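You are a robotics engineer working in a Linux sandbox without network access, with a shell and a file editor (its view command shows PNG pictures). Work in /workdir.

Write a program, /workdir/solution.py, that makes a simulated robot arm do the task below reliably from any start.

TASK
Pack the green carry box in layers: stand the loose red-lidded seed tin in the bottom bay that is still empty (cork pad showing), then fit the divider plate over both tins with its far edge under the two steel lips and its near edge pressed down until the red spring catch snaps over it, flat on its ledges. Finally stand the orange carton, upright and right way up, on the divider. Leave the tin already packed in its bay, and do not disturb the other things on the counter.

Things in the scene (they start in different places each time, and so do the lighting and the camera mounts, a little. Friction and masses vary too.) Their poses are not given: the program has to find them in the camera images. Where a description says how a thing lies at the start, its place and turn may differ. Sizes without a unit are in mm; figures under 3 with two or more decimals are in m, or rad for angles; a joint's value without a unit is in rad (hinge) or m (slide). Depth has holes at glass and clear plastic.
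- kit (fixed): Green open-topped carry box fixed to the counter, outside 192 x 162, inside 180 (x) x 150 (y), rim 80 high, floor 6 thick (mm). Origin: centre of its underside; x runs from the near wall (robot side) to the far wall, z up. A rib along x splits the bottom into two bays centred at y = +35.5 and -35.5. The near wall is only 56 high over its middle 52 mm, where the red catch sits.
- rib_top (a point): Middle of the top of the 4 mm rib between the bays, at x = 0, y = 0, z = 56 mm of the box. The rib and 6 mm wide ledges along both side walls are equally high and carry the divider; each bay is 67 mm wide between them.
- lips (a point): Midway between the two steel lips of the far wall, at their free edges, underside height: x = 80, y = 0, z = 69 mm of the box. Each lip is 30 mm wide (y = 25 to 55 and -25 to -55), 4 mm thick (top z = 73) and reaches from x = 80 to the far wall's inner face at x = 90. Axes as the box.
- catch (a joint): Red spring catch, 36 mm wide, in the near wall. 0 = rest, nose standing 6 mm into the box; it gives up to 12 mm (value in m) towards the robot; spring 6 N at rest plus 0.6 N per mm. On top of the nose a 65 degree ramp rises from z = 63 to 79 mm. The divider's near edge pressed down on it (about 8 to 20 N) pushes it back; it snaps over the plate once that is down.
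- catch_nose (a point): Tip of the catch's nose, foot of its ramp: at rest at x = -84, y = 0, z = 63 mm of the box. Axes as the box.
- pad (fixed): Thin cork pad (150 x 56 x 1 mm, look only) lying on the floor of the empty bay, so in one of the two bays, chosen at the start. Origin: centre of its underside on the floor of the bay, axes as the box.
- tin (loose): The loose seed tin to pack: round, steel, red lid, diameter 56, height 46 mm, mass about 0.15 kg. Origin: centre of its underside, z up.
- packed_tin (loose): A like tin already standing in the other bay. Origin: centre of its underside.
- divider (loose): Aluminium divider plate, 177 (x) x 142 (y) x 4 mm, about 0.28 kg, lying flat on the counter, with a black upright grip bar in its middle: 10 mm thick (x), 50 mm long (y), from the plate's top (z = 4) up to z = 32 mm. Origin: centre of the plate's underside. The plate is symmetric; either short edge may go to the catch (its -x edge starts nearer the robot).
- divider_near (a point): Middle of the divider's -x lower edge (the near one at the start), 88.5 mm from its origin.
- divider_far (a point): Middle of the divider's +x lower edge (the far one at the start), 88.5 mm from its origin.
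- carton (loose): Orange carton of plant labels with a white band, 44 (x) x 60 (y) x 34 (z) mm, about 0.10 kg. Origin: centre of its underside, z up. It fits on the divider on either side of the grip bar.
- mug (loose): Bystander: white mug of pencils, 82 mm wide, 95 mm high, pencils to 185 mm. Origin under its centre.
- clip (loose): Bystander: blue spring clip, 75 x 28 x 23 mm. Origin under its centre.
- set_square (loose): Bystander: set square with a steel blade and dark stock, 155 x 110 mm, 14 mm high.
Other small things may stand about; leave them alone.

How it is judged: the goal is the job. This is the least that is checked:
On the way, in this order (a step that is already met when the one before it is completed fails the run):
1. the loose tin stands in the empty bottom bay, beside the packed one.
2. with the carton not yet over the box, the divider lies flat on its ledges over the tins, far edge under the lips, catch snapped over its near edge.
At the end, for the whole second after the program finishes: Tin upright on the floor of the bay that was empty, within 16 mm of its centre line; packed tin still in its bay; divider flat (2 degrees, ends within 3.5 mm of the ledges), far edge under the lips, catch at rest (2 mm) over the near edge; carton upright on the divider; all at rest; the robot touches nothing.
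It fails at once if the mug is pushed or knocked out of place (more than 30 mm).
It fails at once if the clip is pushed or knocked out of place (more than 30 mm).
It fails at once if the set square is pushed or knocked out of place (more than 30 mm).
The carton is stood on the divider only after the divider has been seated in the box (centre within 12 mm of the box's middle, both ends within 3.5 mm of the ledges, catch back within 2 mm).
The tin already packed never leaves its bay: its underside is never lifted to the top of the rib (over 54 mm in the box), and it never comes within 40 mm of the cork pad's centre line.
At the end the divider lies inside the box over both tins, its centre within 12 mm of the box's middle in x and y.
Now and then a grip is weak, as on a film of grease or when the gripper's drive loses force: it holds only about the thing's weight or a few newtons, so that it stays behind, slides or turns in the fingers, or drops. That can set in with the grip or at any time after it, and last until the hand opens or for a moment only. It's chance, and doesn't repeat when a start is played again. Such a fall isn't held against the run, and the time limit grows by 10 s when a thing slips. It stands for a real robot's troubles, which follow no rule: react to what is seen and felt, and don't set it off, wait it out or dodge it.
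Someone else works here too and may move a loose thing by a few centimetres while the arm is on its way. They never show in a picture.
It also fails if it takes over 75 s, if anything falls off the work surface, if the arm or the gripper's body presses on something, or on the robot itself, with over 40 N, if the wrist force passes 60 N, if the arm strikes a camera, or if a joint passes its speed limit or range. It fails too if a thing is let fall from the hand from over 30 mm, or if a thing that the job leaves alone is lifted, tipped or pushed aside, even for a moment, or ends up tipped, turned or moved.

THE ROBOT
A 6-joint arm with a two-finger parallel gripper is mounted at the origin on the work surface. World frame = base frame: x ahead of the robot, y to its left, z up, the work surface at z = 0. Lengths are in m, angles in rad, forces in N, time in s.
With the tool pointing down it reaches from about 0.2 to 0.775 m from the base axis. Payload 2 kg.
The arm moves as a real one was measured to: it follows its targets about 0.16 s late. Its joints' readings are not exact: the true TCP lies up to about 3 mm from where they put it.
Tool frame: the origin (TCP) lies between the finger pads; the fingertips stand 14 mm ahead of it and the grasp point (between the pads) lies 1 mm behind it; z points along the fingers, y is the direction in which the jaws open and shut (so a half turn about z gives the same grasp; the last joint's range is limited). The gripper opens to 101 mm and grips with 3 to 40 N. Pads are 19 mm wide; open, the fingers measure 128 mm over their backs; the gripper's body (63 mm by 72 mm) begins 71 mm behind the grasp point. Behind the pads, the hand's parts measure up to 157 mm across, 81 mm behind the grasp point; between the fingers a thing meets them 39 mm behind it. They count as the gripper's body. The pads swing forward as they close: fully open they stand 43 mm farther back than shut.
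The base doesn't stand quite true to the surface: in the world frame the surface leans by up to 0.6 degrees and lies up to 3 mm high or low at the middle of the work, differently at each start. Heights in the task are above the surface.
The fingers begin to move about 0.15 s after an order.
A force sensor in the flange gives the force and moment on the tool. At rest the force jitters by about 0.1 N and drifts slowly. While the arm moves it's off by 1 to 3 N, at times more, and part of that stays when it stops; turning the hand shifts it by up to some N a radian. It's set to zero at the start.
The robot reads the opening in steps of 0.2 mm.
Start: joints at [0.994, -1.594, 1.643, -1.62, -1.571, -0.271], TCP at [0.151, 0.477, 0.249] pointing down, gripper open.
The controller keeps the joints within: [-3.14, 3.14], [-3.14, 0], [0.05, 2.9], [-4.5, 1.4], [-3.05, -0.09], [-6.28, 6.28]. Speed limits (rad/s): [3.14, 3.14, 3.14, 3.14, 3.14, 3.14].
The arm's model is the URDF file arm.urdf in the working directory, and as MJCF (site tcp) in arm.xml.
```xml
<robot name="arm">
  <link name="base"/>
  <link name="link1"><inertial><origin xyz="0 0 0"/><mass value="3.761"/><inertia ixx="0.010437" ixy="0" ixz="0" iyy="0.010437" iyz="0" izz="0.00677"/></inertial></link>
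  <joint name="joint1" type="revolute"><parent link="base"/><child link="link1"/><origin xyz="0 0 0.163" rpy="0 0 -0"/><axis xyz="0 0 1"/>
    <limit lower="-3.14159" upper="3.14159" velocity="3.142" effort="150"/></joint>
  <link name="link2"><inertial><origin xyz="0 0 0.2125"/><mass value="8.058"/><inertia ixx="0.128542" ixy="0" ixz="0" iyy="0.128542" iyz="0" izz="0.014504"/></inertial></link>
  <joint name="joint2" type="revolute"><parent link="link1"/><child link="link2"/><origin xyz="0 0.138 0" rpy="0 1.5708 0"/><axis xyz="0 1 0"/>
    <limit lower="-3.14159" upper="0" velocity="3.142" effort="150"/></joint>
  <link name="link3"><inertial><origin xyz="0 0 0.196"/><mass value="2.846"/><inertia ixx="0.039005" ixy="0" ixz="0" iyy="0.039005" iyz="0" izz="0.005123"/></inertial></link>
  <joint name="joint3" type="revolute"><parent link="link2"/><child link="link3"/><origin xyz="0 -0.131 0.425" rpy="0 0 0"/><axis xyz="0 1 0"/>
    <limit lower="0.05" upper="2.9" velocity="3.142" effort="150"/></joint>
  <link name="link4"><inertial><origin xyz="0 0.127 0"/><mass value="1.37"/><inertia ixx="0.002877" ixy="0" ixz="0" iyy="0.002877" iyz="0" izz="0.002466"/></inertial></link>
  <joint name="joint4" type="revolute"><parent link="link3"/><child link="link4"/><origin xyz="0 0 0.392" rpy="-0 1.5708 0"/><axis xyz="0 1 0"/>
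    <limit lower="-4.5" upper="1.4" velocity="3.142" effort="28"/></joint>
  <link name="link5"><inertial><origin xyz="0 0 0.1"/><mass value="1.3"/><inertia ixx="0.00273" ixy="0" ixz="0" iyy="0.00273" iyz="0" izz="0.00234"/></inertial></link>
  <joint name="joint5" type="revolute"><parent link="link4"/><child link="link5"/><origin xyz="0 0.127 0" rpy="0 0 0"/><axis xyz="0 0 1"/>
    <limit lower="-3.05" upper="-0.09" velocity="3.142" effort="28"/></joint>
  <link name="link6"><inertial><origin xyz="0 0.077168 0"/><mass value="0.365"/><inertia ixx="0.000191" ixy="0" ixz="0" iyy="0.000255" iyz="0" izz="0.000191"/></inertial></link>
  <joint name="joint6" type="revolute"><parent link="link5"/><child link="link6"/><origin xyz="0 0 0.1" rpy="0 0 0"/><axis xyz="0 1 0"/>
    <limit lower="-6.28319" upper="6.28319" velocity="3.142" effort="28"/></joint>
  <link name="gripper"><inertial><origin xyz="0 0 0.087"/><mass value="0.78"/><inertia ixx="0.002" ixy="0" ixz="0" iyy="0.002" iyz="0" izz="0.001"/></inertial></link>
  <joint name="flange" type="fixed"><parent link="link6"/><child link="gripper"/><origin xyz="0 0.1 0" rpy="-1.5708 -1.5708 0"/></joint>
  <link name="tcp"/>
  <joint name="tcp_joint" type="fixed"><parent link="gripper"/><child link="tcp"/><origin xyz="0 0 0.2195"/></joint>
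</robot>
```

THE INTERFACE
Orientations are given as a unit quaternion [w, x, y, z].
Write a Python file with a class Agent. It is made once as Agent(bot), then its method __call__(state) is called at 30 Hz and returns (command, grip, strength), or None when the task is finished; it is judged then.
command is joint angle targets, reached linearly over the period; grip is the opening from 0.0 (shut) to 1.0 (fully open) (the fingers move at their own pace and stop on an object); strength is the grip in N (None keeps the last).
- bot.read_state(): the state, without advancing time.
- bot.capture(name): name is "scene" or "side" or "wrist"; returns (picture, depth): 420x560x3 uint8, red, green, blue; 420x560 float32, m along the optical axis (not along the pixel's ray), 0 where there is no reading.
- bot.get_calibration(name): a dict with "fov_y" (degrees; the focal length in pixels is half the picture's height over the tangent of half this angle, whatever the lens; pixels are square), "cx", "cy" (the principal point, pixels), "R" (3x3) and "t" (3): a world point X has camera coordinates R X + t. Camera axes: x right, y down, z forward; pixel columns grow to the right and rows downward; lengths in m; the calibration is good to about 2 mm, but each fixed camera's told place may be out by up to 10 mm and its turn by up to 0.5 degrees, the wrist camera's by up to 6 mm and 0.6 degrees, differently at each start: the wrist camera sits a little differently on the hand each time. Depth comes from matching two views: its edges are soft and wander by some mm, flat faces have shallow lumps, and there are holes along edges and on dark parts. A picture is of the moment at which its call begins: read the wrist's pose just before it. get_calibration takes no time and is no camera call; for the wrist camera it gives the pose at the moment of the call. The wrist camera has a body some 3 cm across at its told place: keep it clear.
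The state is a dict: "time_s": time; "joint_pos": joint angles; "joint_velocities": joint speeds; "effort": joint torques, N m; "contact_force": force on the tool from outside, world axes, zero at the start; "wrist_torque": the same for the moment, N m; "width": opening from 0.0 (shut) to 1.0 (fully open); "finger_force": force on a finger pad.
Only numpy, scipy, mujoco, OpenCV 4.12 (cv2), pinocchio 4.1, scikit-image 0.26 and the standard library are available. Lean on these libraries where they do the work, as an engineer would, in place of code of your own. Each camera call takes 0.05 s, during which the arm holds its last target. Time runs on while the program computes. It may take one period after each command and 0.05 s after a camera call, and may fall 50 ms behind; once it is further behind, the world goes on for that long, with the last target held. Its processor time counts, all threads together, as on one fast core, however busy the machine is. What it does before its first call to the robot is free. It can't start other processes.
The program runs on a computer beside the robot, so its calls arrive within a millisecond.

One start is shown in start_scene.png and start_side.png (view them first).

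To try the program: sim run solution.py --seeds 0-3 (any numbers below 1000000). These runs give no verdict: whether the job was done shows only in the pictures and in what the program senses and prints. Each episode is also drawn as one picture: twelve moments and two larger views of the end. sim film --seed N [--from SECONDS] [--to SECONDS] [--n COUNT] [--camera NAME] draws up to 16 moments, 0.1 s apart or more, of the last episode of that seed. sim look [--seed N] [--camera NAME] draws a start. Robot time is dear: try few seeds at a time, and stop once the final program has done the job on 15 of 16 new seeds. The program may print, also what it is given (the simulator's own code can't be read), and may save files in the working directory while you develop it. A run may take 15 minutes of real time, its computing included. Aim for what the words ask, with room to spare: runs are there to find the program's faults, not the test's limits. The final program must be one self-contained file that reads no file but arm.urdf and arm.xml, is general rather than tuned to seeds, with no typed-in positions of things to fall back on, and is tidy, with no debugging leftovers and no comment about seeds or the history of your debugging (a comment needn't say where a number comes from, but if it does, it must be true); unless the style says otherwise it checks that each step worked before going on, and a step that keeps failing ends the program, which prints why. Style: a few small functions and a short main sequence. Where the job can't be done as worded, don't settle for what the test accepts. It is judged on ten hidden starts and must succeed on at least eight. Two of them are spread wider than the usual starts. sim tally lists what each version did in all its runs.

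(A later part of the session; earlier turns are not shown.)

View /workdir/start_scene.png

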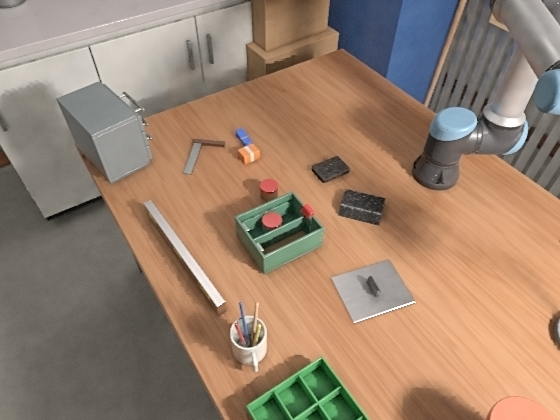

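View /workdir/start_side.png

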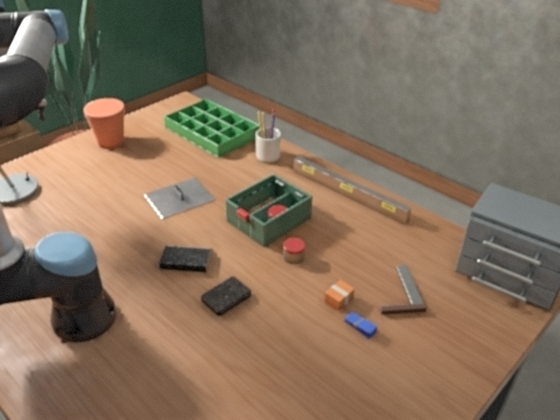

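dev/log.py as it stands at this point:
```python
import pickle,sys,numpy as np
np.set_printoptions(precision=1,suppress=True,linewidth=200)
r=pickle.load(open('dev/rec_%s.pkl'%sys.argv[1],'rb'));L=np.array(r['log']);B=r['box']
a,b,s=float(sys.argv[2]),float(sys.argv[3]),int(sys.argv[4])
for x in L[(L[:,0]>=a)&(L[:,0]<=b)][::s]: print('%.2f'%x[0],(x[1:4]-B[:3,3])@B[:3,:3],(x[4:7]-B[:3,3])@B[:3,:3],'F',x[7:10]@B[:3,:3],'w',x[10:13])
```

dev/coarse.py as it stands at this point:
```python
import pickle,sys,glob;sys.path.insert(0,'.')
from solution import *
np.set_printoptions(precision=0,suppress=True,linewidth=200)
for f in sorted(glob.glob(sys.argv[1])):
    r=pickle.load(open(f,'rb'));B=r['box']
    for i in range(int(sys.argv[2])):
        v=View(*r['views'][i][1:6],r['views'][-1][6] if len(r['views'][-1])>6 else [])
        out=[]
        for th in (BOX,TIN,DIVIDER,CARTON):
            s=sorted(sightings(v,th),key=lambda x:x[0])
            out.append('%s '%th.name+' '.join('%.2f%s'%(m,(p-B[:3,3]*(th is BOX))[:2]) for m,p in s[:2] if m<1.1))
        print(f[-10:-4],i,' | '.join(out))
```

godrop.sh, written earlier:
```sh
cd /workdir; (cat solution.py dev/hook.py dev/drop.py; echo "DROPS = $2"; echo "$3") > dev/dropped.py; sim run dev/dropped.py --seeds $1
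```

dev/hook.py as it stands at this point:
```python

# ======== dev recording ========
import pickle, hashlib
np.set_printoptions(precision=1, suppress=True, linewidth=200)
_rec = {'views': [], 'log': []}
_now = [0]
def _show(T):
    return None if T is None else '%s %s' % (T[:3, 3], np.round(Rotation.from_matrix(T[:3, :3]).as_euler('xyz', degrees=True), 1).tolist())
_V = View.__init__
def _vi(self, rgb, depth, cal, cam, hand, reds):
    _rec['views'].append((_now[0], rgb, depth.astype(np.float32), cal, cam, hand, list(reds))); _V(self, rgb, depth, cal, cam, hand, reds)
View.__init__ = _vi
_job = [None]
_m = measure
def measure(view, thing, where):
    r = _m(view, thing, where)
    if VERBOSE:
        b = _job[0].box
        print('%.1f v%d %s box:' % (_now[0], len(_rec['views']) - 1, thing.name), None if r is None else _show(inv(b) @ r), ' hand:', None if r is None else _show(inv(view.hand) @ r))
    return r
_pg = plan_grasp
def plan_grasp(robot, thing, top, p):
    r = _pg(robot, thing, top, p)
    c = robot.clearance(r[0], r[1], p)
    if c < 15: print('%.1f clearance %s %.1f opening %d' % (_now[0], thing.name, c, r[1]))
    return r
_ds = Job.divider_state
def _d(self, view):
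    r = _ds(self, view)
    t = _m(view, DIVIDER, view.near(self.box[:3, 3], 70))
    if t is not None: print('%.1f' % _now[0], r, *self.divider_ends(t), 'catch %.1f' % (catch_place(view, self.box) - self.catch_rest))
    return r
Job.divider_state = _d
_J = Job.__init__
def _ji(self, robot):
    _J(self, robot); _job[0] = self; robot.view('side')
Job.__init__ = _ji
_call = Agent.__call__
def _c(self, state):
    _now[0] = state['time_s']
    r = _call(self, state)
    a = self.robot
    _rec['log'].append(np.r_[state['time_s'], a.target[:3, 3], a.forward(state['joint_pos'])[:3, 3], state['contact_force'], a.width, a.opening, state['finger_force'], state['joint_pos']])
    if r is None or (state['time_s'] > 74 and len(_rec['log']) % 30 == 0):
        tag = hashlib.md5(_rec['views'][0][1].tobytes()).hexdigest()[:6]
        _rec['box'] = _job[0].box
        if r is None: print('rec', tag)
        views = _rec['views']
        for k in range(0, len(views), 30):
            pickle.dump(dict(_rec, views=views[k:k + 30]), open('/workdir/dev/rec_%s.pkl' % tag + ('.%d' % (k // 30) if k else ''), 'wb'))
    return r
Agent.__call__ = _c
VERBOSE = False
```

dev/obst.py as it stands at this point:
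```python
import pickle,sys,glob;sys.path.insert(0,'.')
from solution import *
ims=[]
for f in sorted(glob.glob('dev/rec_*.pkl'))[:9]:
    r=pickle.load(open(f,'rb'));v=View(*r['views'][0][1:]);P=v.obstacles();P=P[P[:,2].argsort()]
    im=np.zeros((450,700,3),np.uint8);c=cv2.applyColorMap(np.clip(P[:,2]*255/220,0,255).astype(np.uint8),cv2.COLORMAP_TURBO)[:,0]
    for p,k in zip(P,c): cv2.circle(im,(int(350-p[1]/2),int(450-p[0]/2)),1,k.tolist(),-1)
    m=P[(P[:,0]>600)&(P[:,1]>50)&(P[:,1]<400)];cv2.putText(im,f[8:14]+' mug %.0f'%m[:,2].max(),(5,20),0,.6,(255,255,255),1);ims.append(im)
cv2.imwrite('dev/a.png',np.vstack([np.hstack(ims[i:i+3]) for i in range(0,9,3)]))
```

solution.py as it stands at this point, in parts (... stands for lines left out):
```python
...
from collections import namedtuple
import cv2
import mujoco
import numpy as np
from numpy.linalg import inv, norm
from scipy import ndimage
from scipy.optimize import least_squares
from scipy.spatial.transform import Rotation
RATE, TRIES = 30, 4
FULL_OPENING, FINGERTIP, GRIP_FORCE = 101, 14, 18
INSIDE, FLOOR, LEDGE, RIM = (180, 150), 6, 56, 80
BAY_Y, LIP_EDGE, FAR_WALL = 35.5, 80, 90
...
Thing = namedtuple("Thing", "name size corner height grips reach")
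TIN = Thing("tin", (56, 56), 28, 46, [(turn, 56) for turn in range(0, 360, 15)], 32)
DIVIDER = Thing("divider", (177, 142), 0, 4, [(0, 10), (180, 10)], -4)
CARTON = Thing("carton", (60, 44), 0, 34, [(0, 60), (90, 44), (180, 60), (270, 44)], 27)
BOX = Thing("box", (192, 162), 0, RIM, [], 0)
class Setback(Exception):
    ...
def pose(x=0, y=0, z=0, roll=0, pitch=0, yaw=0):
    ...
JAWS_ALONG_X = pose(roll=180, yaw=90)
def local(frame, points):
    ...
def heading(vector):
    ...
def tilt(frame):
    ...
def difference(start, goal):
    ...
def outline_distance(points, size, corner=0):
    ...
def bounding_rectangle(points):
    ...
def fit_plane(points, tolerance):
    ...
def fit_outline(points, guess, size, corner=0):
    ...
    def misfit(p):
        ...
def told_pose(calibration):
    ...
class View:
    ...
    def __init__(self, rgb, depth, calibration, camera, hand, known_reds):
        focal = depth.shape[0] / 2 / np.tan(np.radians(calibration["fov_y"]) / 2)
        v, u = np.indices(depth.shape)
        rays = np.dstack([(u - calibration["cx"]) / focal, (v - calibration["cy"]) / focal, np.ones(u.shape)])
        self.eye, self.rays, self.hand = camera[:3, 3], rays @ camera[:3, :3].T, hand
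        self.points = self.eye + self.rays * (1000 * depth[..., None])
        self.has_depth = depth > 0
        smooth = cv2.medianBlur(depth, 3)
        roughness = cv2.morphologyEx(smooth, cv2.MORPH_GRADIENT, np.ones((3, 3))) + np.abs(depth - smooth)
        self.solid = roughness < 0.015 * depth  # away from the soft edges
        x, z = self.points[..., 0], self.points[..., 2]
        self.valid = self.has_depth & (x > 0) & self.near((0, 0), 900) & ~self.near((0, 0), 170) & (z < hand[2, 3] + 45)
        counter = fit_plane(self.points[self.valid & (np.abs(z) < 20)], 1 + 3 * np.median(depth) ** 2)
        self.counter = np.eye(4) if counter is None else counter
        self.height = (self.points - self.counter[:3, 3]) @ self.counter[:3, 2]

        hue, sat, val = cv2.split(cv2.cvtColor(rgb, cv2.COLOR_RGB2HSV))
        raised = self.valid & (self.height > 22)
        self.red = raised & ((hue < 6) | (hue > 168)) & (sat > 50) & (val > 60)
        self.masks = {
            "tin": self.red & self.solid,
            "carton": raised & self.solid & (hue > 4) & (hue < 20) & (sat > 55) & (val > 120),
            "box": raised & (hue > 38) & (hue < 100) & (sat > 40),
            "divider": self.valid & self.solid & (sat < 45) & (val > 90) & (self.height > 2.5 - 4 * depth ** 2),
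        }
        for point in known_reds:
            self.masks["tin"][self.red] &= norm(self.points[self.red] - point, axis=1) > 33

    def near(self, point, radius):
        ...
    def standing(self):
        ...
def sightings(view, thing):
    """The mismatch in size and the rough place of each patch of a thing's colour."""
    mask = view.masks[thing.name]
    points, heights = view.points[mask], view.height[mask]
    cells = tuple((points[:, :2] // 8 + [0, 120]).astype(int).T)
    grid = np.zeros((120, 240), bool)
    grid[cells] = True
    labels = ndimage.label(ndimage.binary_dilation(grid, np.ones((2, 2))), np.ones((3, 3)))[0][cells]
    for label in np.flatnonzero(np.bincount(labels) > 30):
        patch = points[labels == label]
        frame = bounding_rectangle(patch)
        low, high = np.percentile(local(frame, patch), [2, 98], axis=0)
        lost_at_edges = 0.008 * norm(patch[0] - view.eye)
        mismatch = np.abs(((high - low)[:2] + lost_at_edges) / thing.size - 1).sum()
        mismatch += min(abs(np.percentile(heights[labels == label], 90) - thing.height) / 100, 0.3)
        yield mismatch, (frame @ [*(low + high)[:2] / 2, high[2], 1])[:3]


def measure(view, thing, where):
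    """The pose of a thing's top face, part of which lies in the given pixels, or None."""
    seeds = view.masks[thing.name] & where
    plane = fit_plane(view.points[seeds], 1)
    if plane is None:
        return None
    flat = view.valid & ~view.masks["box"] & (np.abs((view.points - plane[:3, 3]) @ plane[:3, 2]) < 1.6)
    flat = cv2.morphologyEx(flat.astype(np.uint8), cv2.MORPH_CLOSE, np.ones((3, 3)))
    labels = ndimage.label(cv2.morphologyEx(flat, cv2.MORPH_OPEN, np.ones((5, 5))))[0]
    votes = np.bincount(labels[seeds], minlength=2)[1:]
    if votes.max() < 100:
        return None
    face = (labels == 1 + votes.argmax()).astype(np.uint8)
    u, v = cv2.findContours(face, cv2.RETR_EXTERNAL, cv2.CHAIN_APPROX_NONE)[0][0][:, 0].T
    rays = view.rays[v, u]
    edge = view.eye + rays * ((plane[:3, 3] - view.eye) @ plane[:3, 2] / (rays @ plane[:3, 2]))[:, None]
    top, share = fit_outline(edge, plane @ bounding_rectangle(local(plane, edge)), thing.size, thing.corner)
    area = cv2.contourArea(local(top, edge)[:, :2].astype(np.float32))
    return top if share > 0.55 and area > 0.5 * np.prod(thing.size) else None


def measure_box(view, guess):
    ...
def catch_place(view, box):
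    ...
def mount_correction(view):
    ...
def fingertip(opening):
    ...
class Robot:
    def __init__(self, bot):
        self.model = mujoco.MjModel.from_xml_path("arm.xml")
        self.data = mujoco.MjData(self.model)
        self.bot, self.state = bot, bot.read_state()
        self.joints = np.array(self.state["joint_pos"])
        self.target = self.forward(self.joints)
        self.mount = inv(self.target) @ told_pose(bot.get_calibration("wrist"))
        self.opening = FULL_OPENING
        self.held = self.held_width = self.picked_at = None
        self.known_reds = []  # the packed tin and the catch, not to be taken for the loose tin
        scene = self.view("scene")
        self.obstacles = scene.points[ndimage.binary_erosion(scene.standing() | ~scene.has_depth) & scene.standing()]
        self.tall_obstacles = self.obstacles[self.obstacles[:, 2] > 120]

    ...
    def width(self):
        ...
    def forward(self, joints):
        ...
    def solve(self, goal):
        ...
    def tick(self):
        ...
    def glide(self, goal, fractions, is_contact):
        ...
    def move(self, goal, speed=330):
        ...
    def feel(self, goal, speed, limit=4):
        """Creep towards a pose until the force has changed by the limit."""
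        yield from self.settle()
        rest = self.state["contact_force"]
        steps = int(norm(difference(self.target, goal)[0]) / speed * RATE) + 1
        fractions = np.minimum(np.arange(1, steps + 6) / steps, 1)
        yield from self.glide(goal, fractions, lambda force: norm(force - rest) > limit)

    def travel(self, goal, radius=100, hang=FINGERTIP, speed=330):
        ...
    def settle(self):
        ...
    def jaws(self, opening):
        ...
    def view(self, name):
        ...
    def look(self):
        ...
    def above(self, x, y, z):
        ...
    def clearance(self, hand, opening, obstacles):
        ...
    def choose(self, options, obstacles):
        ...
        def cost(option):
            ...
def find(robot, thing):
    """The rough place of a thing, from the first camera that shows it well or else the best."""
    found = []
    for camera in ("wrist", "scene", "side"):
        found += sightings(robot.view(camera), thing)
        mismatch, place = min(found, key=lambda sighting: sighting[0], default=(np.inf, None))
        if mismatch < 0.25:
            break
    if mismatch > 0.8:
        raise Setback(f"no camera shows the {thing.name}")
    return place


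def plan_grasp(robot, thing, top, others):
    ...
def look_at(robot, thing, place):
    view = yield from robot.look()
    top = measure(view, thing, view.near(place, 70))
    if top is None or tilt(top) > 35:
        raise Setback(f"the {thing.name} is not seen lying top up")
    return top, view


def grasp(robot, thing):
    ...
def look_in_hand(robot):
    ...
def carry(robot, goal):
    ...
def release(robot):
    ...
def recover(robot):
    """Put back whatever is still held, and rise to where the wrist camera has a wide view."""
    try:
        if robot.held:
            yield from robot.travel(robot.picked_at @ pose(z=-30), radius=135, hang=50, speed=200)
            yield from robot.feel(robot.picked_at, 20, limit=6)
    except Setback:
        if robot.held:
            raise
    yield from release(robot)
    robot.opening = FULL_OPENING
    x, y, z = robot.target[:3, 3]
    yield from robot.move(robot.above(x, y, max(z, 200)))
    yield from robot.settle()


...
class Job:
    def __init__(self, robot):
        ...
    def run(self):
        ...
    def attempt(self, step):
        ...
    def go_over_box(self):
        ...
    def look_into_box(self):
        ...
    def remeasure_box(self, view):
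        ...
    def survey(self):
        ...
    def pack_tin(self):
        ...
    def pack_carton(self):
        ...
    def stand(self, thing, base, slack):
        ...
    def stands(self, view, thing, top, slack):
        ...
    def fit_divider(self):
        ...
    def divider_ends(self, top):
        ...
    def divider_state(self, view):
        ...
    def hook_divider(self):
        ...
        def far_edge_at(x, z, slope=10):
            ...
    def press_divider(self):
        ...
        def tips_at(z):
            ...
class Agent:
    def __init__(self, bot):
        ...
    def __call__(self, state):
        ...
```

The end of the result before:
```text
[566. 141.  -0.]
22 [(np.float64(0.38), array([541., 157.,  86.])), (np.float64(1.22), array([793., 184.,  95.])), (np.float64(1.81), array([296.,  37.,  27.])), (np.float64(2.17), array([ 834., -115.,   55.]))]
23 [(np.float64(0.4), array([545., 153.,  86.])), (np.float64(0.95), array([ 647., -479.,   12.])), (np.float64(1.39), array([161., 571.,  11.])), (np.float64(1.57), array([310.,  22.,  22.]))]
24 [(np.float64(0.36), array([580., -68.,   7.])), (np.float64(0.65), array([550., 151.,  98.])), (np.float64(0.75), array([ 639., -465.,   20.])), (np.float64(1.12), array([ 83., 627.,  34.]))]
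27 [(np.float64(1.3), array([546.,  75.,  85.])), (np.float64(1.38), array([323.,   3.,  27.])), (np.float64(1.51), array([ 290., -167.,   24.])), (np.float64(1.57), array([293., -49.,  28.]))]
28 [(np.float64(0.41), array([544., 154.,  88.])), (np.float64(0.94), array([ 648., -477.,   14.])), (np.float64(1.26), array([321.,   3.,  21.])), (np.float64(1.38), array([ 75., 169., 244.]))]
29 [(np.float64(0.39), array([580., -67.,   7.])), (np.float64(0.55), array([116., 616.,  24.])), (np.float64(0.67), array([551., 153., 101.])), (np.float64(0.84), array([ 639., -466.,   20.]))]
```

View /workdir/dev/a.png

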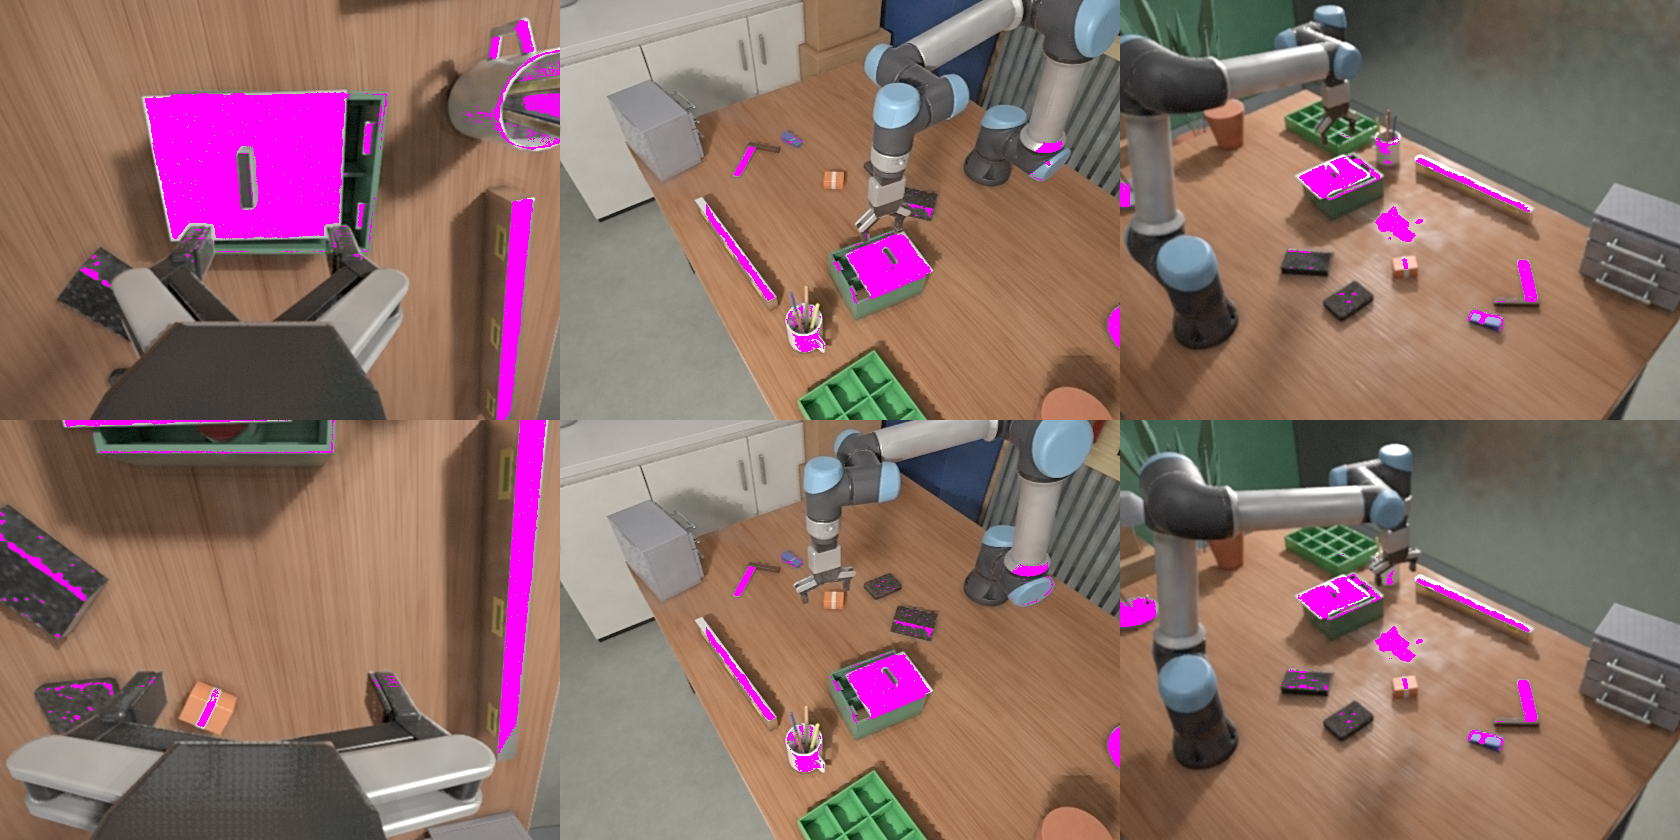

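```bash
cd /workdir && python - <<'EOF'
s=open('solution.py').read()
def rep(a,b):
    global s
    assert s.count(a)==1,(s.count(a),a)
    s=s.replace(a,b)
rep('''        mismatch += min(abs(np.percentile(heights[labels == label], 90) - thing.height) / 100, 0.3)
''','''        too_high = min(np.percentile(heights[labels == label], 90) - thing.height, 10)  # it may lie on something
        mismatch += abs(too_high) / 100
''')
rep('''        found += sightings(robot.view(camera), thing)
''','''        for mismatch, place in sightings(robot.view(camera), thing):
            found.append((mismatch + 0.3 * any(norm(place - miss) < 30 for miss in robot.misses), place))
''')
rep('''        raise Setback(f"no camera shows the {thing.name}")''','''        raise Setback(f"no camera shows the {thing.name} top up")''')
rep('''    if top is None or tilt(top) > 35:
''','''    if top is None or tilt(top) > 35:
        robot.misses.append(place)
''')
rep('''        scene = self.view("scene")
''','''        self.misses = []  # places where a close look did not find what was sought
        scene = self.view("scene")
''')
open('solution.py','w').write(s)
EOF
cat > dev/drop.py <<'EOF'

_drop = {'until': -1, 'w': 0, 'weak': False}
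_c2 = Agent.__call__
def _c3(self, state):
    r = _c2(self, state)
    if r is None: return r
    a = self.robot; t = state['time_s']
    if DROPS and a.held and a.held.name == DROPS[0][0]:
        p = local(_job[0].box, a.forward(state['joint_pos'])[:3, 3])
        if eval(DROPS[0][1], dict(x=p[0], y=p[1], z=p[2], r=norm(p[:2]))):
            d = DROPS.pop(0); print('%.1f DROP' % t, d, p)
            if d[2] == 'weak': _drop['weak'] = True
            else: _drop.update(until=t + d[2], w=a.width + 1.5)
    if a.opening > 0: _drop['weak'] = False
    if _drop['weak']: return r[0], r[1], 3.
    if t < _drop['until']: return r[0], _drop['w'] / 101, r[2]
    return r
Agent.__call__ = _c3
EOF
rm dev/rec_*
bash dev/godrop.sh 12 "[('divider','r<130',.3)]";  bash dev/godrop.sh 14 "[('tin','True','weak'),('divider','r<20 and z<99 and x>-2',.3)]"; bash dev/godrop.sh 15 "[('divider','r<20 and z<118',.03),('carton','r<60 and z<112',.03)]"
```

```text
seed 12: ran (48.43 s, 0.58 s of it while the program computed)
  peaks (forces smoothed over 0.04 s; joint_speed as a share of its limit): {'wrist_N': 5.93, 'joint_speed': 0.71}
  printed:
    19.3 DROP ('divider', 'r<130', 0.3) [-72.3  93.9 128.6]
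    19.8 s, fit_divider: the divider slipped out of the fingers
    21.0 None [-116.9    7.6   80.1] [60.  10.9 80.3] catch nan
    30.8 hooked [-87.   -0.8  68.7] [89.5 -0.8 55.9] catch -0.1
    36.4 seated [-86.8  -0.3  56.1] [90.2 -0.7 56.2] catch 0.1
    Packed: tin in its bay, divider seated, carton on top.
    rec de0231
seed 12 drawn, picture: /workdir/pics/film_22_12.png
1 run
seed 14: ran (55.81 s, 0.79 s of it while the program computed)
  peaks (forces smoothed over 0.04 s; joint_speed as a share of its limit): {'wrist_N': 7.71, 'joint_speed': 0.7}
  printed:
    6.6 DROP ('tin', 'True', 'weak') [ -67.  -288.2   17.8]
    7.3 s, pack_tin: the grip on the tin is weak
    29.7 DROP ('divider', 'r<20 and z<99 and x>-2', 0.3) [-2.   0.1 95.9]
    32.5 hooked [-86.9  -0.   68.5] [89.7 -0.5 55.8] catch 0.1
    38.1 seated [-87.2   1.2  56. ] [89.8 -0.7 55.8] catch 0.1
    49.6 s, pack_carton: the box's rim is not seen
    51.4 s, pack_carton: the box's rim is not seen
    52.9 s, pack_carton: the box's rim is not seen
    54.4 s, pack_carton: the box's rim is not seen
    Giving up: pack_carton failed 4 times
    rec 3d6ac5
seed 14 drawn, picture: /workdir/pics/film_23_14.png
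1 run
seed 15: ran (57.18 s, 0.47 s of it while the program computed)
  peaks (forces smoothed over 0.04 s; joint_speed as a share of its limit): {'wrist_N': 39.78, 'joint_speed': 0.7}
  printed:
    21.2 DROP ('divider', 'r<20 and z<118', 0.03) [-10.6  -0.3 117.3]
    22.9 s, fit_divider: the divider stopped short of the far wall
    40.7 hooked [-87.1  -0.8  68.5] [89.5 -2.1 55.9] catch -0.1
    46.2 seated [-87.5  -0.6  55.9] [89.5 -2.2 56.1] catch -0.3
    52.7 DROP ('carton', 'r<60 and z<112', 0.03) [-44.4   0.  111.6]
    Packed: tin in its bay, divider seated, carton on top.
    rec 983e10
seed 15 drawn, picture: /workdir/pics/film_24_15.png
1 run
```

```bash
cd /workdir && python dev/log.py 983e10 21 25.5 2; python - <<'EOF'
import pickle,sys,glob;sys.path.insert(0,'.')
from solution import *
np.set_printoptions(precision=1,suppress=True,linewidth=200)
V=[]
for f in sorted(glob.glob('dev/rec_3d6ac5.pkl*')): r=pickle.load(open(f,'rb'));V+=r['views']
B=r['box'];ims=[]
for t in (2.8,38.1,49.6):
    vv=min([v for v in V if v[3]['fov_y']>60],key=lambda v:abs(v[0]-t));v=View(*vv[1:])
    g=v.masks['box']&v.near(B[:3,3],170);rim=g&(abs(v.height-80)<2.5);w=g&(v.height>62)&(v.height<76)
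    geo=v.valid&(abs(v.height-80)<2.5)&v.near(B[:3,3],130)
    hsv=cv2.cvtColor(vv[1],cv2.COLOR_RGB2HSV)
    print(t,rim.sum(),w.sum(),measure_box(v,B) is not None,np.percentile(hsv[geo],[10,50,90],axis=0).tolist())
    im=vv[1][...,::-1].copy();im[rim]=(255,0,255);im[w]=(0,255,255);ims.append(np.vstack([vv[1][...,::-1],im]))
cv2.imwrite('dev/a.png',np.hstack(ims))
EOF
```

View /workdir/dev/a.png

```text
21.02 [-10.6  -0.2 115.1] [-10.7  -0.2 123.2] F [-0.7  0.2 -2.1] w [ 9.4  0.  16.6]
21.09 [-10.6  -0.2 110.4] [-10.7  -0.2 120.6] F [-0.2 -0.1 -2.1] w [ 9.4  0.  16.6]
21.16 [-10.6  -0.2 105.6] [-10.6  -0.2 117.3] F [-0.7 -0.8 -1.6] w [ 9.4  0.  16.6]
21.23 [-10.6  -0.3 101.5] [-10.6  -0.2 113.2] F [ 0.2  0.3 -2.3] w [ 9.4  0.  16.6]
21.29 [-10.6  -0.3  98.4] [-10.6  -0.2 108.8] F [-0.   0.1 -1.7] w [ 9.4  0.  16.6]
21.36 [-10.6  -0.3  96.7] [-10.6  -0.3 104.7] F [-2.8  0.1 -4.7] w [9.7 0.  4.4]
21.43 [-10.6  -0.3  96.2] [-10.8  -0.2 101. ] F [ 0.1  0.4 -2.5] w [ 9.2  0.  17.5]
21.49 [-10.6  -0.3  96.1] [-10.7  -0.3  98.6] F [-0.4  0.2 -1.6] w [ 9.2  0.  17.6]
21.56 [-10.6  -0.3  96.1] [-10.7  -0.2  97.3] F [-0.8  0.1  1.4] w [ 9.2  0.  18.9]
21.62 [-10.6  -0.3  96.1] [-10.5  -0.2  96.8] F [-1.2 -0.1  6.1] w [ 9.2  0.  20. ]
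21.69 [-10.6  -0.3  96.1] [-10.4  -0.3  96.8] F [-1.4 -0.2  7.1] w [ 9.2  0.  20.1]
21.76 [-10.6  -0.3  96.1] [-10.3  -0.2  96.8] F [-1.6  0.1  7.4] w [ 9.2  0.  20.1]
21.82 [-10.6  -0.3  96.1] [-10.3  -0.2  96.7] F [-1.4 -0.1  7.8] w [ 9.2  0.  20.1]
21.89 [-10.6  -0.3  96.1] [-10.3  -0.2  96.8] F [-1.7 -0.1  7.9] w [ 9.2  0.  20.1]
21.96 [-10.6  -0.3  96.1] [-10.3  -0.3  96.7] F [-1.8  0.1  7.7] w [ 9.2  0.  20.1]
22.02 [-9.9 -0.2 96.1] [-10.3  -0.2  96.7] F [-2. -0.  8.] w [ 9.2  0.  20.1]
22.09 [-9.3 -0.2 96.1] [-10.2  -0.2  96.7] F [-1.7  0.   7.7] w [ 9.2  0.  20.1]
22.16 [-8.6 -0.2 96.1] [-9.9 -0.2 96.7] F [-1.6 -0.3  7.3] w [ 9.2  0.  20.1]
22.23 [-8.  -0.2 96.1] [-9.4 -0.2 96.7] F [-1.6 -0.2  6.8] w [ 9.2  0.  20.1]
22.29 [-7.3 -0.2 96.1] [-8.8 -0.2 96.7] F [-1.3 -0.1  6.4] w [ 9.2  0.  20.1]
22.36 [-6.7 -0.2 96.1] [-8.2 -0.3 96.6] F [-1.2 -0.2  6. ] w [ 9.2  0.  20.2]
22.43 [-6.  -0.2 96.1] [-7.5 -0.3 96.6] F [-1.1 -0.3  5.6] w [ 9.2  0.  20.2]
22.49 [-5.3 -0.2 96.1] [-6.9 -0.2 96.6] F [-1.6  0.3  5.5] w [ 9.2  0.  20.3]
22.56 [-4.7 -0.2 96.1] [-6.2 -0.3 96.6] F [-1.4 -0.   5.1] w [ 9.2  0.  20.3]
22.62 [-4.  -0.2 96.1] [-5.6 -0.2 96.5] F [-1.5  0.   4.6] w [ 9.2  0.  20.3]
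22.69 [-3.4 -0.2 96.1] [-5.  -0.2 96.5] F [-1.9 -0.1  3.9] w [ 9.2  0.  20.4]
22.76 [-5.9 -0.2 96.4] [-4.4 -0.2 96.4] F [-1.7  0.3  3.3] w [ 9.2  0.  20.4]
22.82 [-9.3 -0.2 96.2] [-4.1 -0.3 96.5] F [0.3 0.1 2.4] w [ 9.2  0.  20.3]
22.89 [-10.6  -0.3  96.1] [-5.2 -0.3 96.5] F [0.7 0.4 3. ] w [ 9.2  0.  20.1]
22.96 [-10.6  -0.3  99.3] [-7.1 -0.3 96.5] F [ 0.9 -0.   4.4] w [ 9.2  0.  20. ]
23.02 [-10.7  -0.3 112.4] [-8.7 -0.3 96.8] F [-0.1  0.5  0.9] w [ 9.2  0.  19.4]
23.09 [-10.8  -0.4 128.5] [-10.1  -0.3  99.1] F [-0.1  0.1 -3.5] w [ 9.2  0.  17.5]
23.16 [-10.8  -0.5 136.6] [-10.8  -0.3 106.8] F [-0.3  0.6 -4.4] w [ 9.2  0.  17.4]
23.23 [-10.9  -0.5 137.1] [-10.7  -0.4 118.3] F [-0.4  0.4 -2.4] w [ 9.2  0.  17.5]
23.29 [-11.   -0.1 137.1] [-10.4  -0.4 127.9] F [-0.1  0.2 -1.2] w [ 9.2  0.  17.5]
23.36 [-11.7   1.4 137.1] [-10.5  -0.4 133. ] F [-0.5  0.3 -2.4] w [ 9.2  0.  17.5]
23.43 [-13.1   4.4 137.1] [-10.9  -0.1 135.2] F [-0.6 -0.2 -2.5] w [ 9.2  0.  17.5]
23.49 [-15.4   9.3 137.1] [-11.5   0.9 136.2] F [ 0.  -0.1 -2.5] w [ 9.2  0.  17.5]
23.56 [-18.8  16.4 137.1] [-12.6   3.1 136.5] F [-0.1 -0.5 -2.3] w [ 9.2  0.  17.5]
23.62 [-23.2  25.8 137.2] [-14.4   6.9 136.7] F [-0.2 -1.2 -1.9] w [ 9.2  0.  17.5]
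23.69 [-28.7  37.5 137.2] [-17.   12.5 136.8] F [ 0.3 -1.3 -2.3] w [ 9.2  0.  17.5]
23.76 [-35.2  51.4 137.2] [-20.6  20.4 136.8] F [-0.4 -1.5 -2.3] w [ 9.2  0.  17.5]
23.82 [-42.8  67.5 137.3] [-25.3  30.4 136.9] F [-0.3 -0.9 -1.7] w [ 9.2  0.  17.5]
23.89 [-51.2  85.4 137.3] [-31.   42.7 136.9] F [-0.6 -0.5 -2.6] w [ 9.2  0.  17.5]
23.96 [-60.4 104.9 137.4] [-37.6  57.2 137. ] F [ 0.1 -0.2 -2.3] w [ 9.2  0.  17.5]
24.02 [-70.1 125.7 137.5] [-45.2  73.7 137. ] F [-0.2 -0.8 -1.8] w [ 9.2  0.  17.5]
24.09 [-80.3 147.4 137.5] [-53.7  91.8 137.1] F [-0.1 -1.  -2.7] w [ 9.2  0.  17.5]
24.16 [-90.7 169.6 137.6] [-62.8 111.5 137.2] F [ 0.5 -1.1 -2.2] w [ 9.2  0.  17.5]
24.23 [-101.2  191.9  137.7] [-72.4 132.3 137.3] F [-0.2 -0.4 -2. ] w [ 9.2  0.  17.5]
24.29 [-111.5  213.9  137.7] [-82.5 153.8 137.3] F [-1.1 -1.1 -2.1] w [ 9.2  0.  17.5]
24.36 [-121.5  235.2  137.8] [-92.7 175.8 137.4] F [-1.1 -0.6 -2.1] w [ 9.2  0.  17.5]
24.43 [-131.   255.4  137.8] [-103.   197.6  137.5] F [-0.5  1.  -1.8] w [ 9.2  0.  17.5]
24.49 [-139.8  274.2  137.9] [-113.1  219.1  137.5] F [ 0.1  0.2 -3. ] w [ 9.2  0.  17.5]
24.56 [-147.8  291.2  137.9] [-122.9  239.8  137.6] F [-0.4  1.  -1.6] w [ 9.2  0.  17.5]
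24.62 [-154.9  306.2  138. ] [-132.2  259.3  137.6] F [-0.2  0.6 -2.3] w [ 9.2  0.  17.5]
24.69 [-160.9  319.1  138. ] [-140.8  277.4  137.7] F [-0.4  1.3 -1.8] w [ 9.2  0.  17.5]
24.76 [-165.9  329.6  138.1] [-148.5  293.6  137.7] F [-0.8  1.1 -2.6] w [ 9.2  0.  17.5]
24.82 [-169.7  337.9  138.1] [-155.4  307.9  137.7] F [-1.   0.2 -3. ] w [ 9.2  0.  17.5]
24.89 [-172.5  343.8  138.1] [-161.2  320.1  137.8] F [-0.3  0.9 -2.7] w [ 9.2  0.  17.5]
24.96 [-174.4  347.8  138.1] [-166.   329.9  137.9] F [-1.   0.2 -1.8] w [ 9.2  0.  17.5]
25.02 [-175.4  349.9  138.1] [-169.7  337.6  137.8] F [-0.4  0.9 -2.3] w [ 9.2  0.  17.5]
25.09 [-175.8  350.8  138.1] [-172.4  343.2  137.8] F [-0.8  0.5 -2.7] w [ 9.2  0.  17.5]
25.16 [-175.8  350.9  138.1] [-174.1  346.8  137.8] F [-1.3  0.2 -2.4] w [ 9.2  0.  17.5]
25.23 [-175.8  350.9  135.8] [-175.1  348.9  137.8] F [-0.5  0.6 -2.1] w [ 9.2  0.  17.5]
25.29 [-175.8  351.   123.8] [-175.6  350.   137.7] F [-1.1  0.2 -1.8] w [ 9.2  0.  17.5]
25.36 [-175.6  351.1  102.7] [-175.7  350.6  135.6] F [-1.4 -0.2 -0.4] w [ 9.2  0.  17.5]
25.43 [-175.5  351.3   79.5] [-175.4  351.1  127.8] F [-0.8  0.6  0.9] w [ 9.2  0.  17.5]
25.49 [-175.4  351.4   62.4] [-175.1  351.5  113.1] F [-0.7 -0.1 -0.2] w [ 9.2  0.  17.5]
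2.8 520 1818 True [[1.0, 32.0, 150.0], [57.0, 37.0, 164.0], [63.0, 134.0, 247.0]]
38.1 301 411 True [[1.0, 30.0, 128.0], [58.0, 35.0, 146.0], [65.0, 135.0, 222.0]]
49.6 58 151 False [[1.0, 30.0, 136.0], [58.0, 36.0, 147.0], [64.0, 139.0, 227.0]]
```

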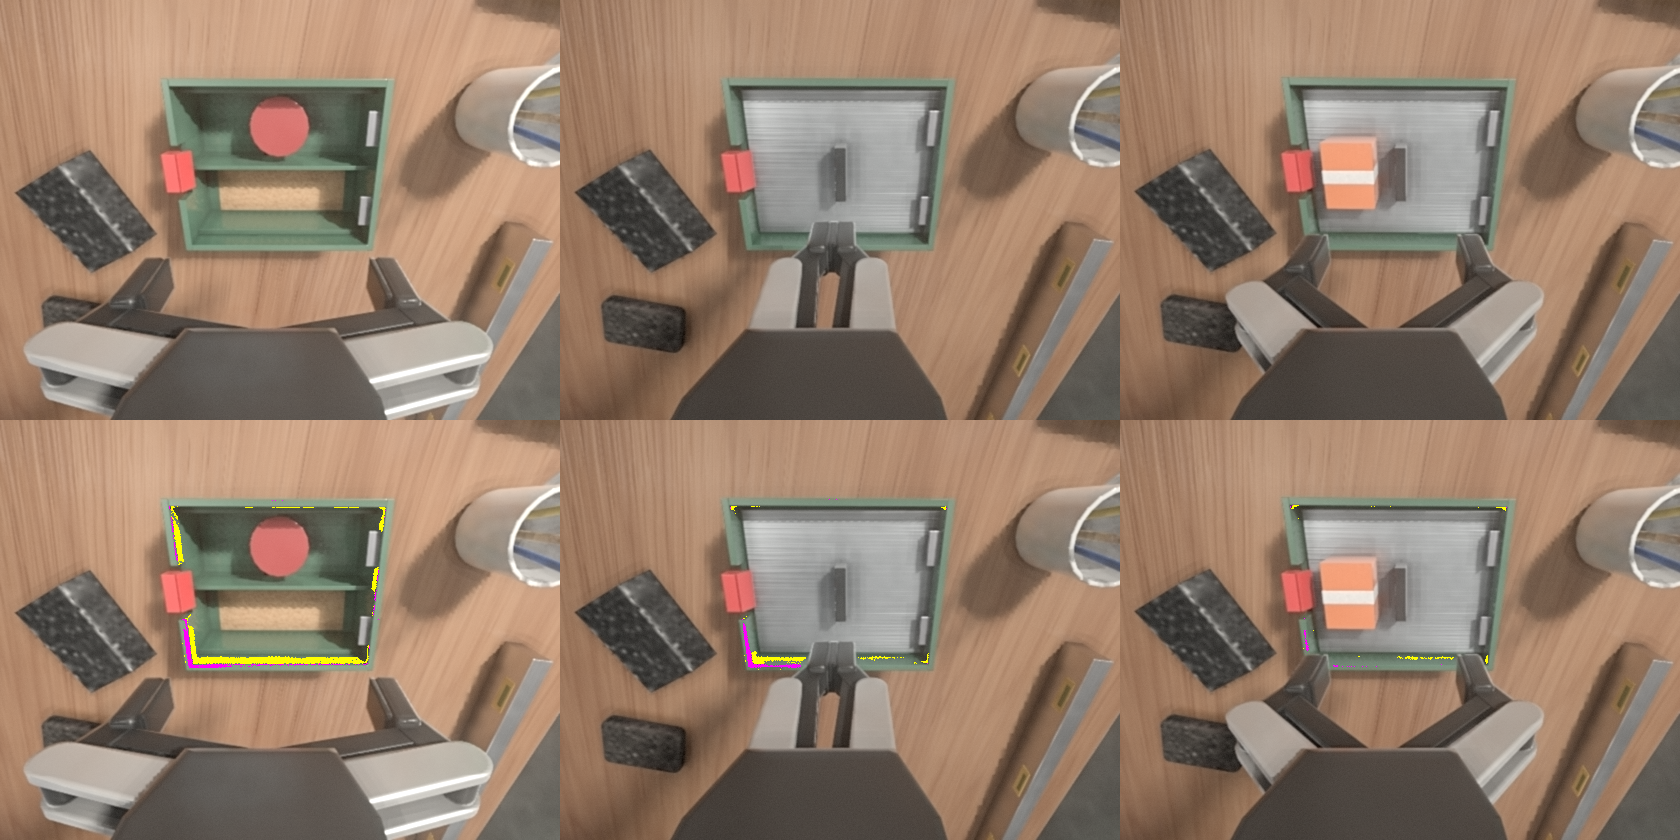

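```bash
cd /workdir && python - <<'EOF'
import pickle,numpy as np
L=np.array(pickle.load(open('dev/rec_983e10.pkl','rb'))['log']);f=np.linalg.norm(L[:,7:10],axis=1);print('peak',f.max(),'at',L[f.argmax(),0])
s=open('solution.py').read()
def rep(a,b):
    global s
    assert s.count(a)==1,(s.count(a),a)
    s=s.replace(a,b)
rep('(hue > 38) & (hue < 100) & (sat > 40)','(hue > 32) & (hue < 100) & (sat > 18)')
rep('view.valid & ~view.masks["box"] & (np.abs','view.valid & (np.abs')
rep('''        """Creep towards a pose until the force has changed by the limit."""
        yield from self.settle()
        rest = self.state["contact_force"]
        steps = int(norm(difference(self.target, goal)[0]) / speed * RATE) + 1
        fractions = np.minimum(np.arange(1, steps + 6) / steps, 1)
        yield from self.glide(goal, fractions, lambda force: norm(force - rest) > limit)
''','''        """Creep towards a pose until the force against the motion has grown by the limit."""
        yield from self.settle()
        rest, shift = self.state["contact_force"], difference(self.target, goal)[0]
        steps = int(norm(shift) / speed * RATE) + 1
        fractions = np.minimum(np.arange(1, steps + 6) / steps, 1)
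        yield from self.glide(goal, fractions, lambda force: (rest - force) @ shift > limit * norm(shift))
''')
rep('''robot.picked_at @ pose(z=-30), radius=135''','''robot.picked_at @ pose(z=-25), radius=135''')
rep('''robot.feel(robot.picked_at, 20, limit=6)''','''robot.feel(robot.picked_at, 10)''')
open('solution.py','w').write(s)
s=open('dev/hook.py').read()
rep("    if VERBOSE:\n        b = _job[0].box","""    if r is not None:
        P = local(r, view.points[::2, ::2].reshape(-1, 3)); k = (outline_distance(P, thing.size, thing.corner) < -3) & (abs(P[:, 2]) < 1.5)
        hsv = cv2.cvtColor(view._rgb, cv2.COLOR_RGB2HSV)[::2, ::2].reshape(-1, 3)[k].astype(int); hsv[:, 0] = (hsv[:, 0] + 30) % 180 - 30
        _col.setdefault(thing.name, []).append([*np.median(hsv, axis=0), 100 * view.masks[thing.name][::2, ::2].ravel()[k].mean()])
    if VERBOSE:
        b = _job[0].box""")
rep("_job = [None]","_job = [None]; _col = {}")
rep("list(reds))); _V(","list(reds))); self._rgb = rgb; _V(")
rep("        if r is None: print('rec', tag)","        if r is None: print('rec', tag, *['%s %s..%s' % (k, np.min(v, 0).astype(int), np.max(v, 0).astype(int)) for k, v in _col.items()])")
s+='''
_mb = measure_box
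def measure_box(view, guess):
    r = _mb(view, guess)
    if r is not None:
        P = local(r, view.points.reshape(-1, 3)); k = (abs(outline_distance(P, (186, 156))) < 2) & (abs(P[:, 2] - 80) < 1.5)
        _col.setdefault('box', []).append([*np.median(cv2.cvtColor(view._rgb, cv2.COLOR_RGB2HSV).reshape(-1, 3)[k], axis=0), 100 * view.masks['box'].ravel()[k].mean()])
    else: print('box not measured')
    return r
'''
open('dev/hook.py','w').write(s)
EOF
cat > dev/replay.py <<'EOF'
import pickle,sys,glob;sys.path.insert(0,'.')
from solution import *
np.set_printoptions(precision=1,suppress=True,linewidth=200)
for tag in sys.argv[1:]:
    V=[]
    for f in sorted(glob.glob('dev/rec_%s.pkl*'%tag)): r=pickle.load(open(f,'rb'));V+=r['views']
    B=r['box'];last=-1
    for vv in V:
        h=local(B,vv[5][:3,3])
        if vv[3]['fov_y']<60 or norm(h[:2])>30 or abs(h[2]-185)>5 or vv[0]==last: continue
        last=vv[0];v=View(*vv[1:]);b=measure_box(v,B)
        out=['%.1f'%vv[0],None if b is None else (b[:3,3],round(heading(b[:3,0]),2))]
        if b is not None:
          for th in (TIN,DIVIDER,CARTON):
            t=measure(v,th,v.near(B[:3,3],70))
            if t is not None: t=inv(b)@t;out+=[th.name,t[:3,3],round(tilt(t),2),round(heading(t[:3,0]),1)]
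        print(*out)
EOF
python dev/replay.py 3d6ac5 983e10 de0231; python dev/coarse.py 'dev/rec_*.pkl' 2
```

```text
peak 42.3673109489798 at 53.75
2.1 (array([519.3,  96.1,   0.7]), np.float64(10.13)) tin [-0.1 38.8 52.3] 0.25 34.0
2.7 (array([517.9,  99. ,  -0.8]), np.float64(10.11)) tin [ 0.3 38.2 52.4] 0.1 0.1
20.7 (array([517.8,  99.1,  -0.8]), np.float64(10.12)) tin [ -1.  -36.2  52.3] 0.12 90.0
32.5 (array([517.9,  99.3,  -0.8]), np.float64(10.09)) divider [ 1.6 -0.2 66.2] 4.08 0.1
38.1 (array([517.8,  99.2,  -0.8]), np.float64(10.14)) divider [ 1.  -0.1 59.9] 0.06 -0.9
49.6 (array([517.7,  99. ,  -0.8]), np.float64(10.06)) divider [ 1.3  0.4 59.9] 0.04 -0.3 carton [-43.8   1.   94. ] 0.22 89.8
51.4 (array([517.9,  99.1,  -0.9]), np.float64(10.16)) divider [ 1.3  0.4 60. ] 0.08 -0.2 carton [-43.8   1.3  94.1] 0.11 89.4
52.9 (array([517.9,  99.1,  -0.8]), np.float64(10.12)) divider [ 1.2  0.5 59.9] 0.07 -0.2 carton [-43.9   1.3  94.1] 0.09 90.0
54.4 (array([517.9,  99. ,  -0.8]), np.float64(10.17)) divider [ 0.9  0.6 59.9] 0.11 -0.2 carton [-43.8   1.4  94. ] 0.12 89.9
2.5 (array([587.9,  -7.2,   2. ]), np.float64(-13.36)) tin [  0.2 -38.2  52.3] 0.25 48.7
3.0 (array([593.5,  -7.8,  -1.7]), np.float64(-13.36)) tin [ -0.  -38.3  52.3] 0.26 52.6
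13.4 (array([593.3,  -7.8,  -1.7]), np.float64(-13.26)) tin [ 0.2 31.7 52.3] 0.17 45.7
40.7 (array([593.6,  -7.7,  -1.7]), np.float64(-13.22)) divider [ 1.6 -2.3 66.2] 4.18 179.6
46.2 (array([593.4,  -7.8,  -1.8]), np.float64(-13.23)) divider [ 1.1 -2.2 60. ] 0.12 179.4
55.8 (array([593.4,  -7.7,  -1.7]), np.float64(-13.32)) divider [ 1.  -2.2 59.9] 0.08 179.7 carton [-41.9  -0.3  93.9] 0.12 -180.0
2.2 (array([564.4, 141.8,   3.3]), np.float64(-9.63)) tin [ -0.1 -38.6  52.4] 0.42 122.7
2.9 (array([565.7, 140.8,  -0.2]), np.float64(-9.27)) tin [ -0.2 -38.7  52.5] 0.41 131.8
13.3 (array([565.7, 140.6,  -0.3]), np.float64(-9.29)) tin [-0.8 33.3 52.5] 0.3 -179.8
30.8 (array([565.9, 140.7,  -0.1]), np.float64(-9.4)) divider [ 1.6 -1.6 66.3] 4.18 179.9
36.4 (array([565.7, 140.7,  -0.2]), np.float64(-9.36)) divider [ 1.3 -1.4 60.2] 0.02 179.4
47.0 (array([565.7, 140.8,  -0.2]), np.float64(-9.3)) divider [ 1.9 -1.4 60.1] 0.02 -179.9 carton [-43.9  -0.1  94.3] 0.21 90.5
3d6ac5 0 box 0.16[ 6. 12.] 0.53[246. 301.] | tin 0.12[ 509. -180.] | divider 0.05[396. 376.] 0.99[ 660. -442.] | carton 0.22[ 423. -388.] 0.52[ 515. -165.]
3d6ac5 1 box 0.29[-2. -0.] 1.07[207. 321.] | tin 0.14[ 501. -199.] | divider 0.28[394. 367.] 0.47[121. 606.] | carton 0.28[ 414. -405.] 0.59[705. 202.]
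983e10 0 box 0.18[-3.  5.] 0.63[169. 387.] | tin 0.09[ 511. -249.] | divider 0.04[501. 382.] 0.24[624. -11.] | carton 0.17[ 428. -182.] 0.57[ 519. -236.]
983e10 1 box 0.39[4. 4.] | tin 0.35[ 513. -266.] | divider 0.19[508. 378.] 0.40[123. 611.] | carton 0.19[ 413. -207.] 0.52[756. 195.]
de0231 0 box 0.19[ 5. -1.] 0.53[200. 247.] | tin 0.14[ 649. -152.] | divider 0.06[441. 402.] 0.95[ 648. -479.] | carton 0.18[ 459. -220.] 0.61[ 655. -138.]
de0231 1 box  | tin  | divider 0.20[432. 411.] 0.24[587. -85.] | carton 0.24[ 443. -218.] 0.43[ 624. -153.]
```

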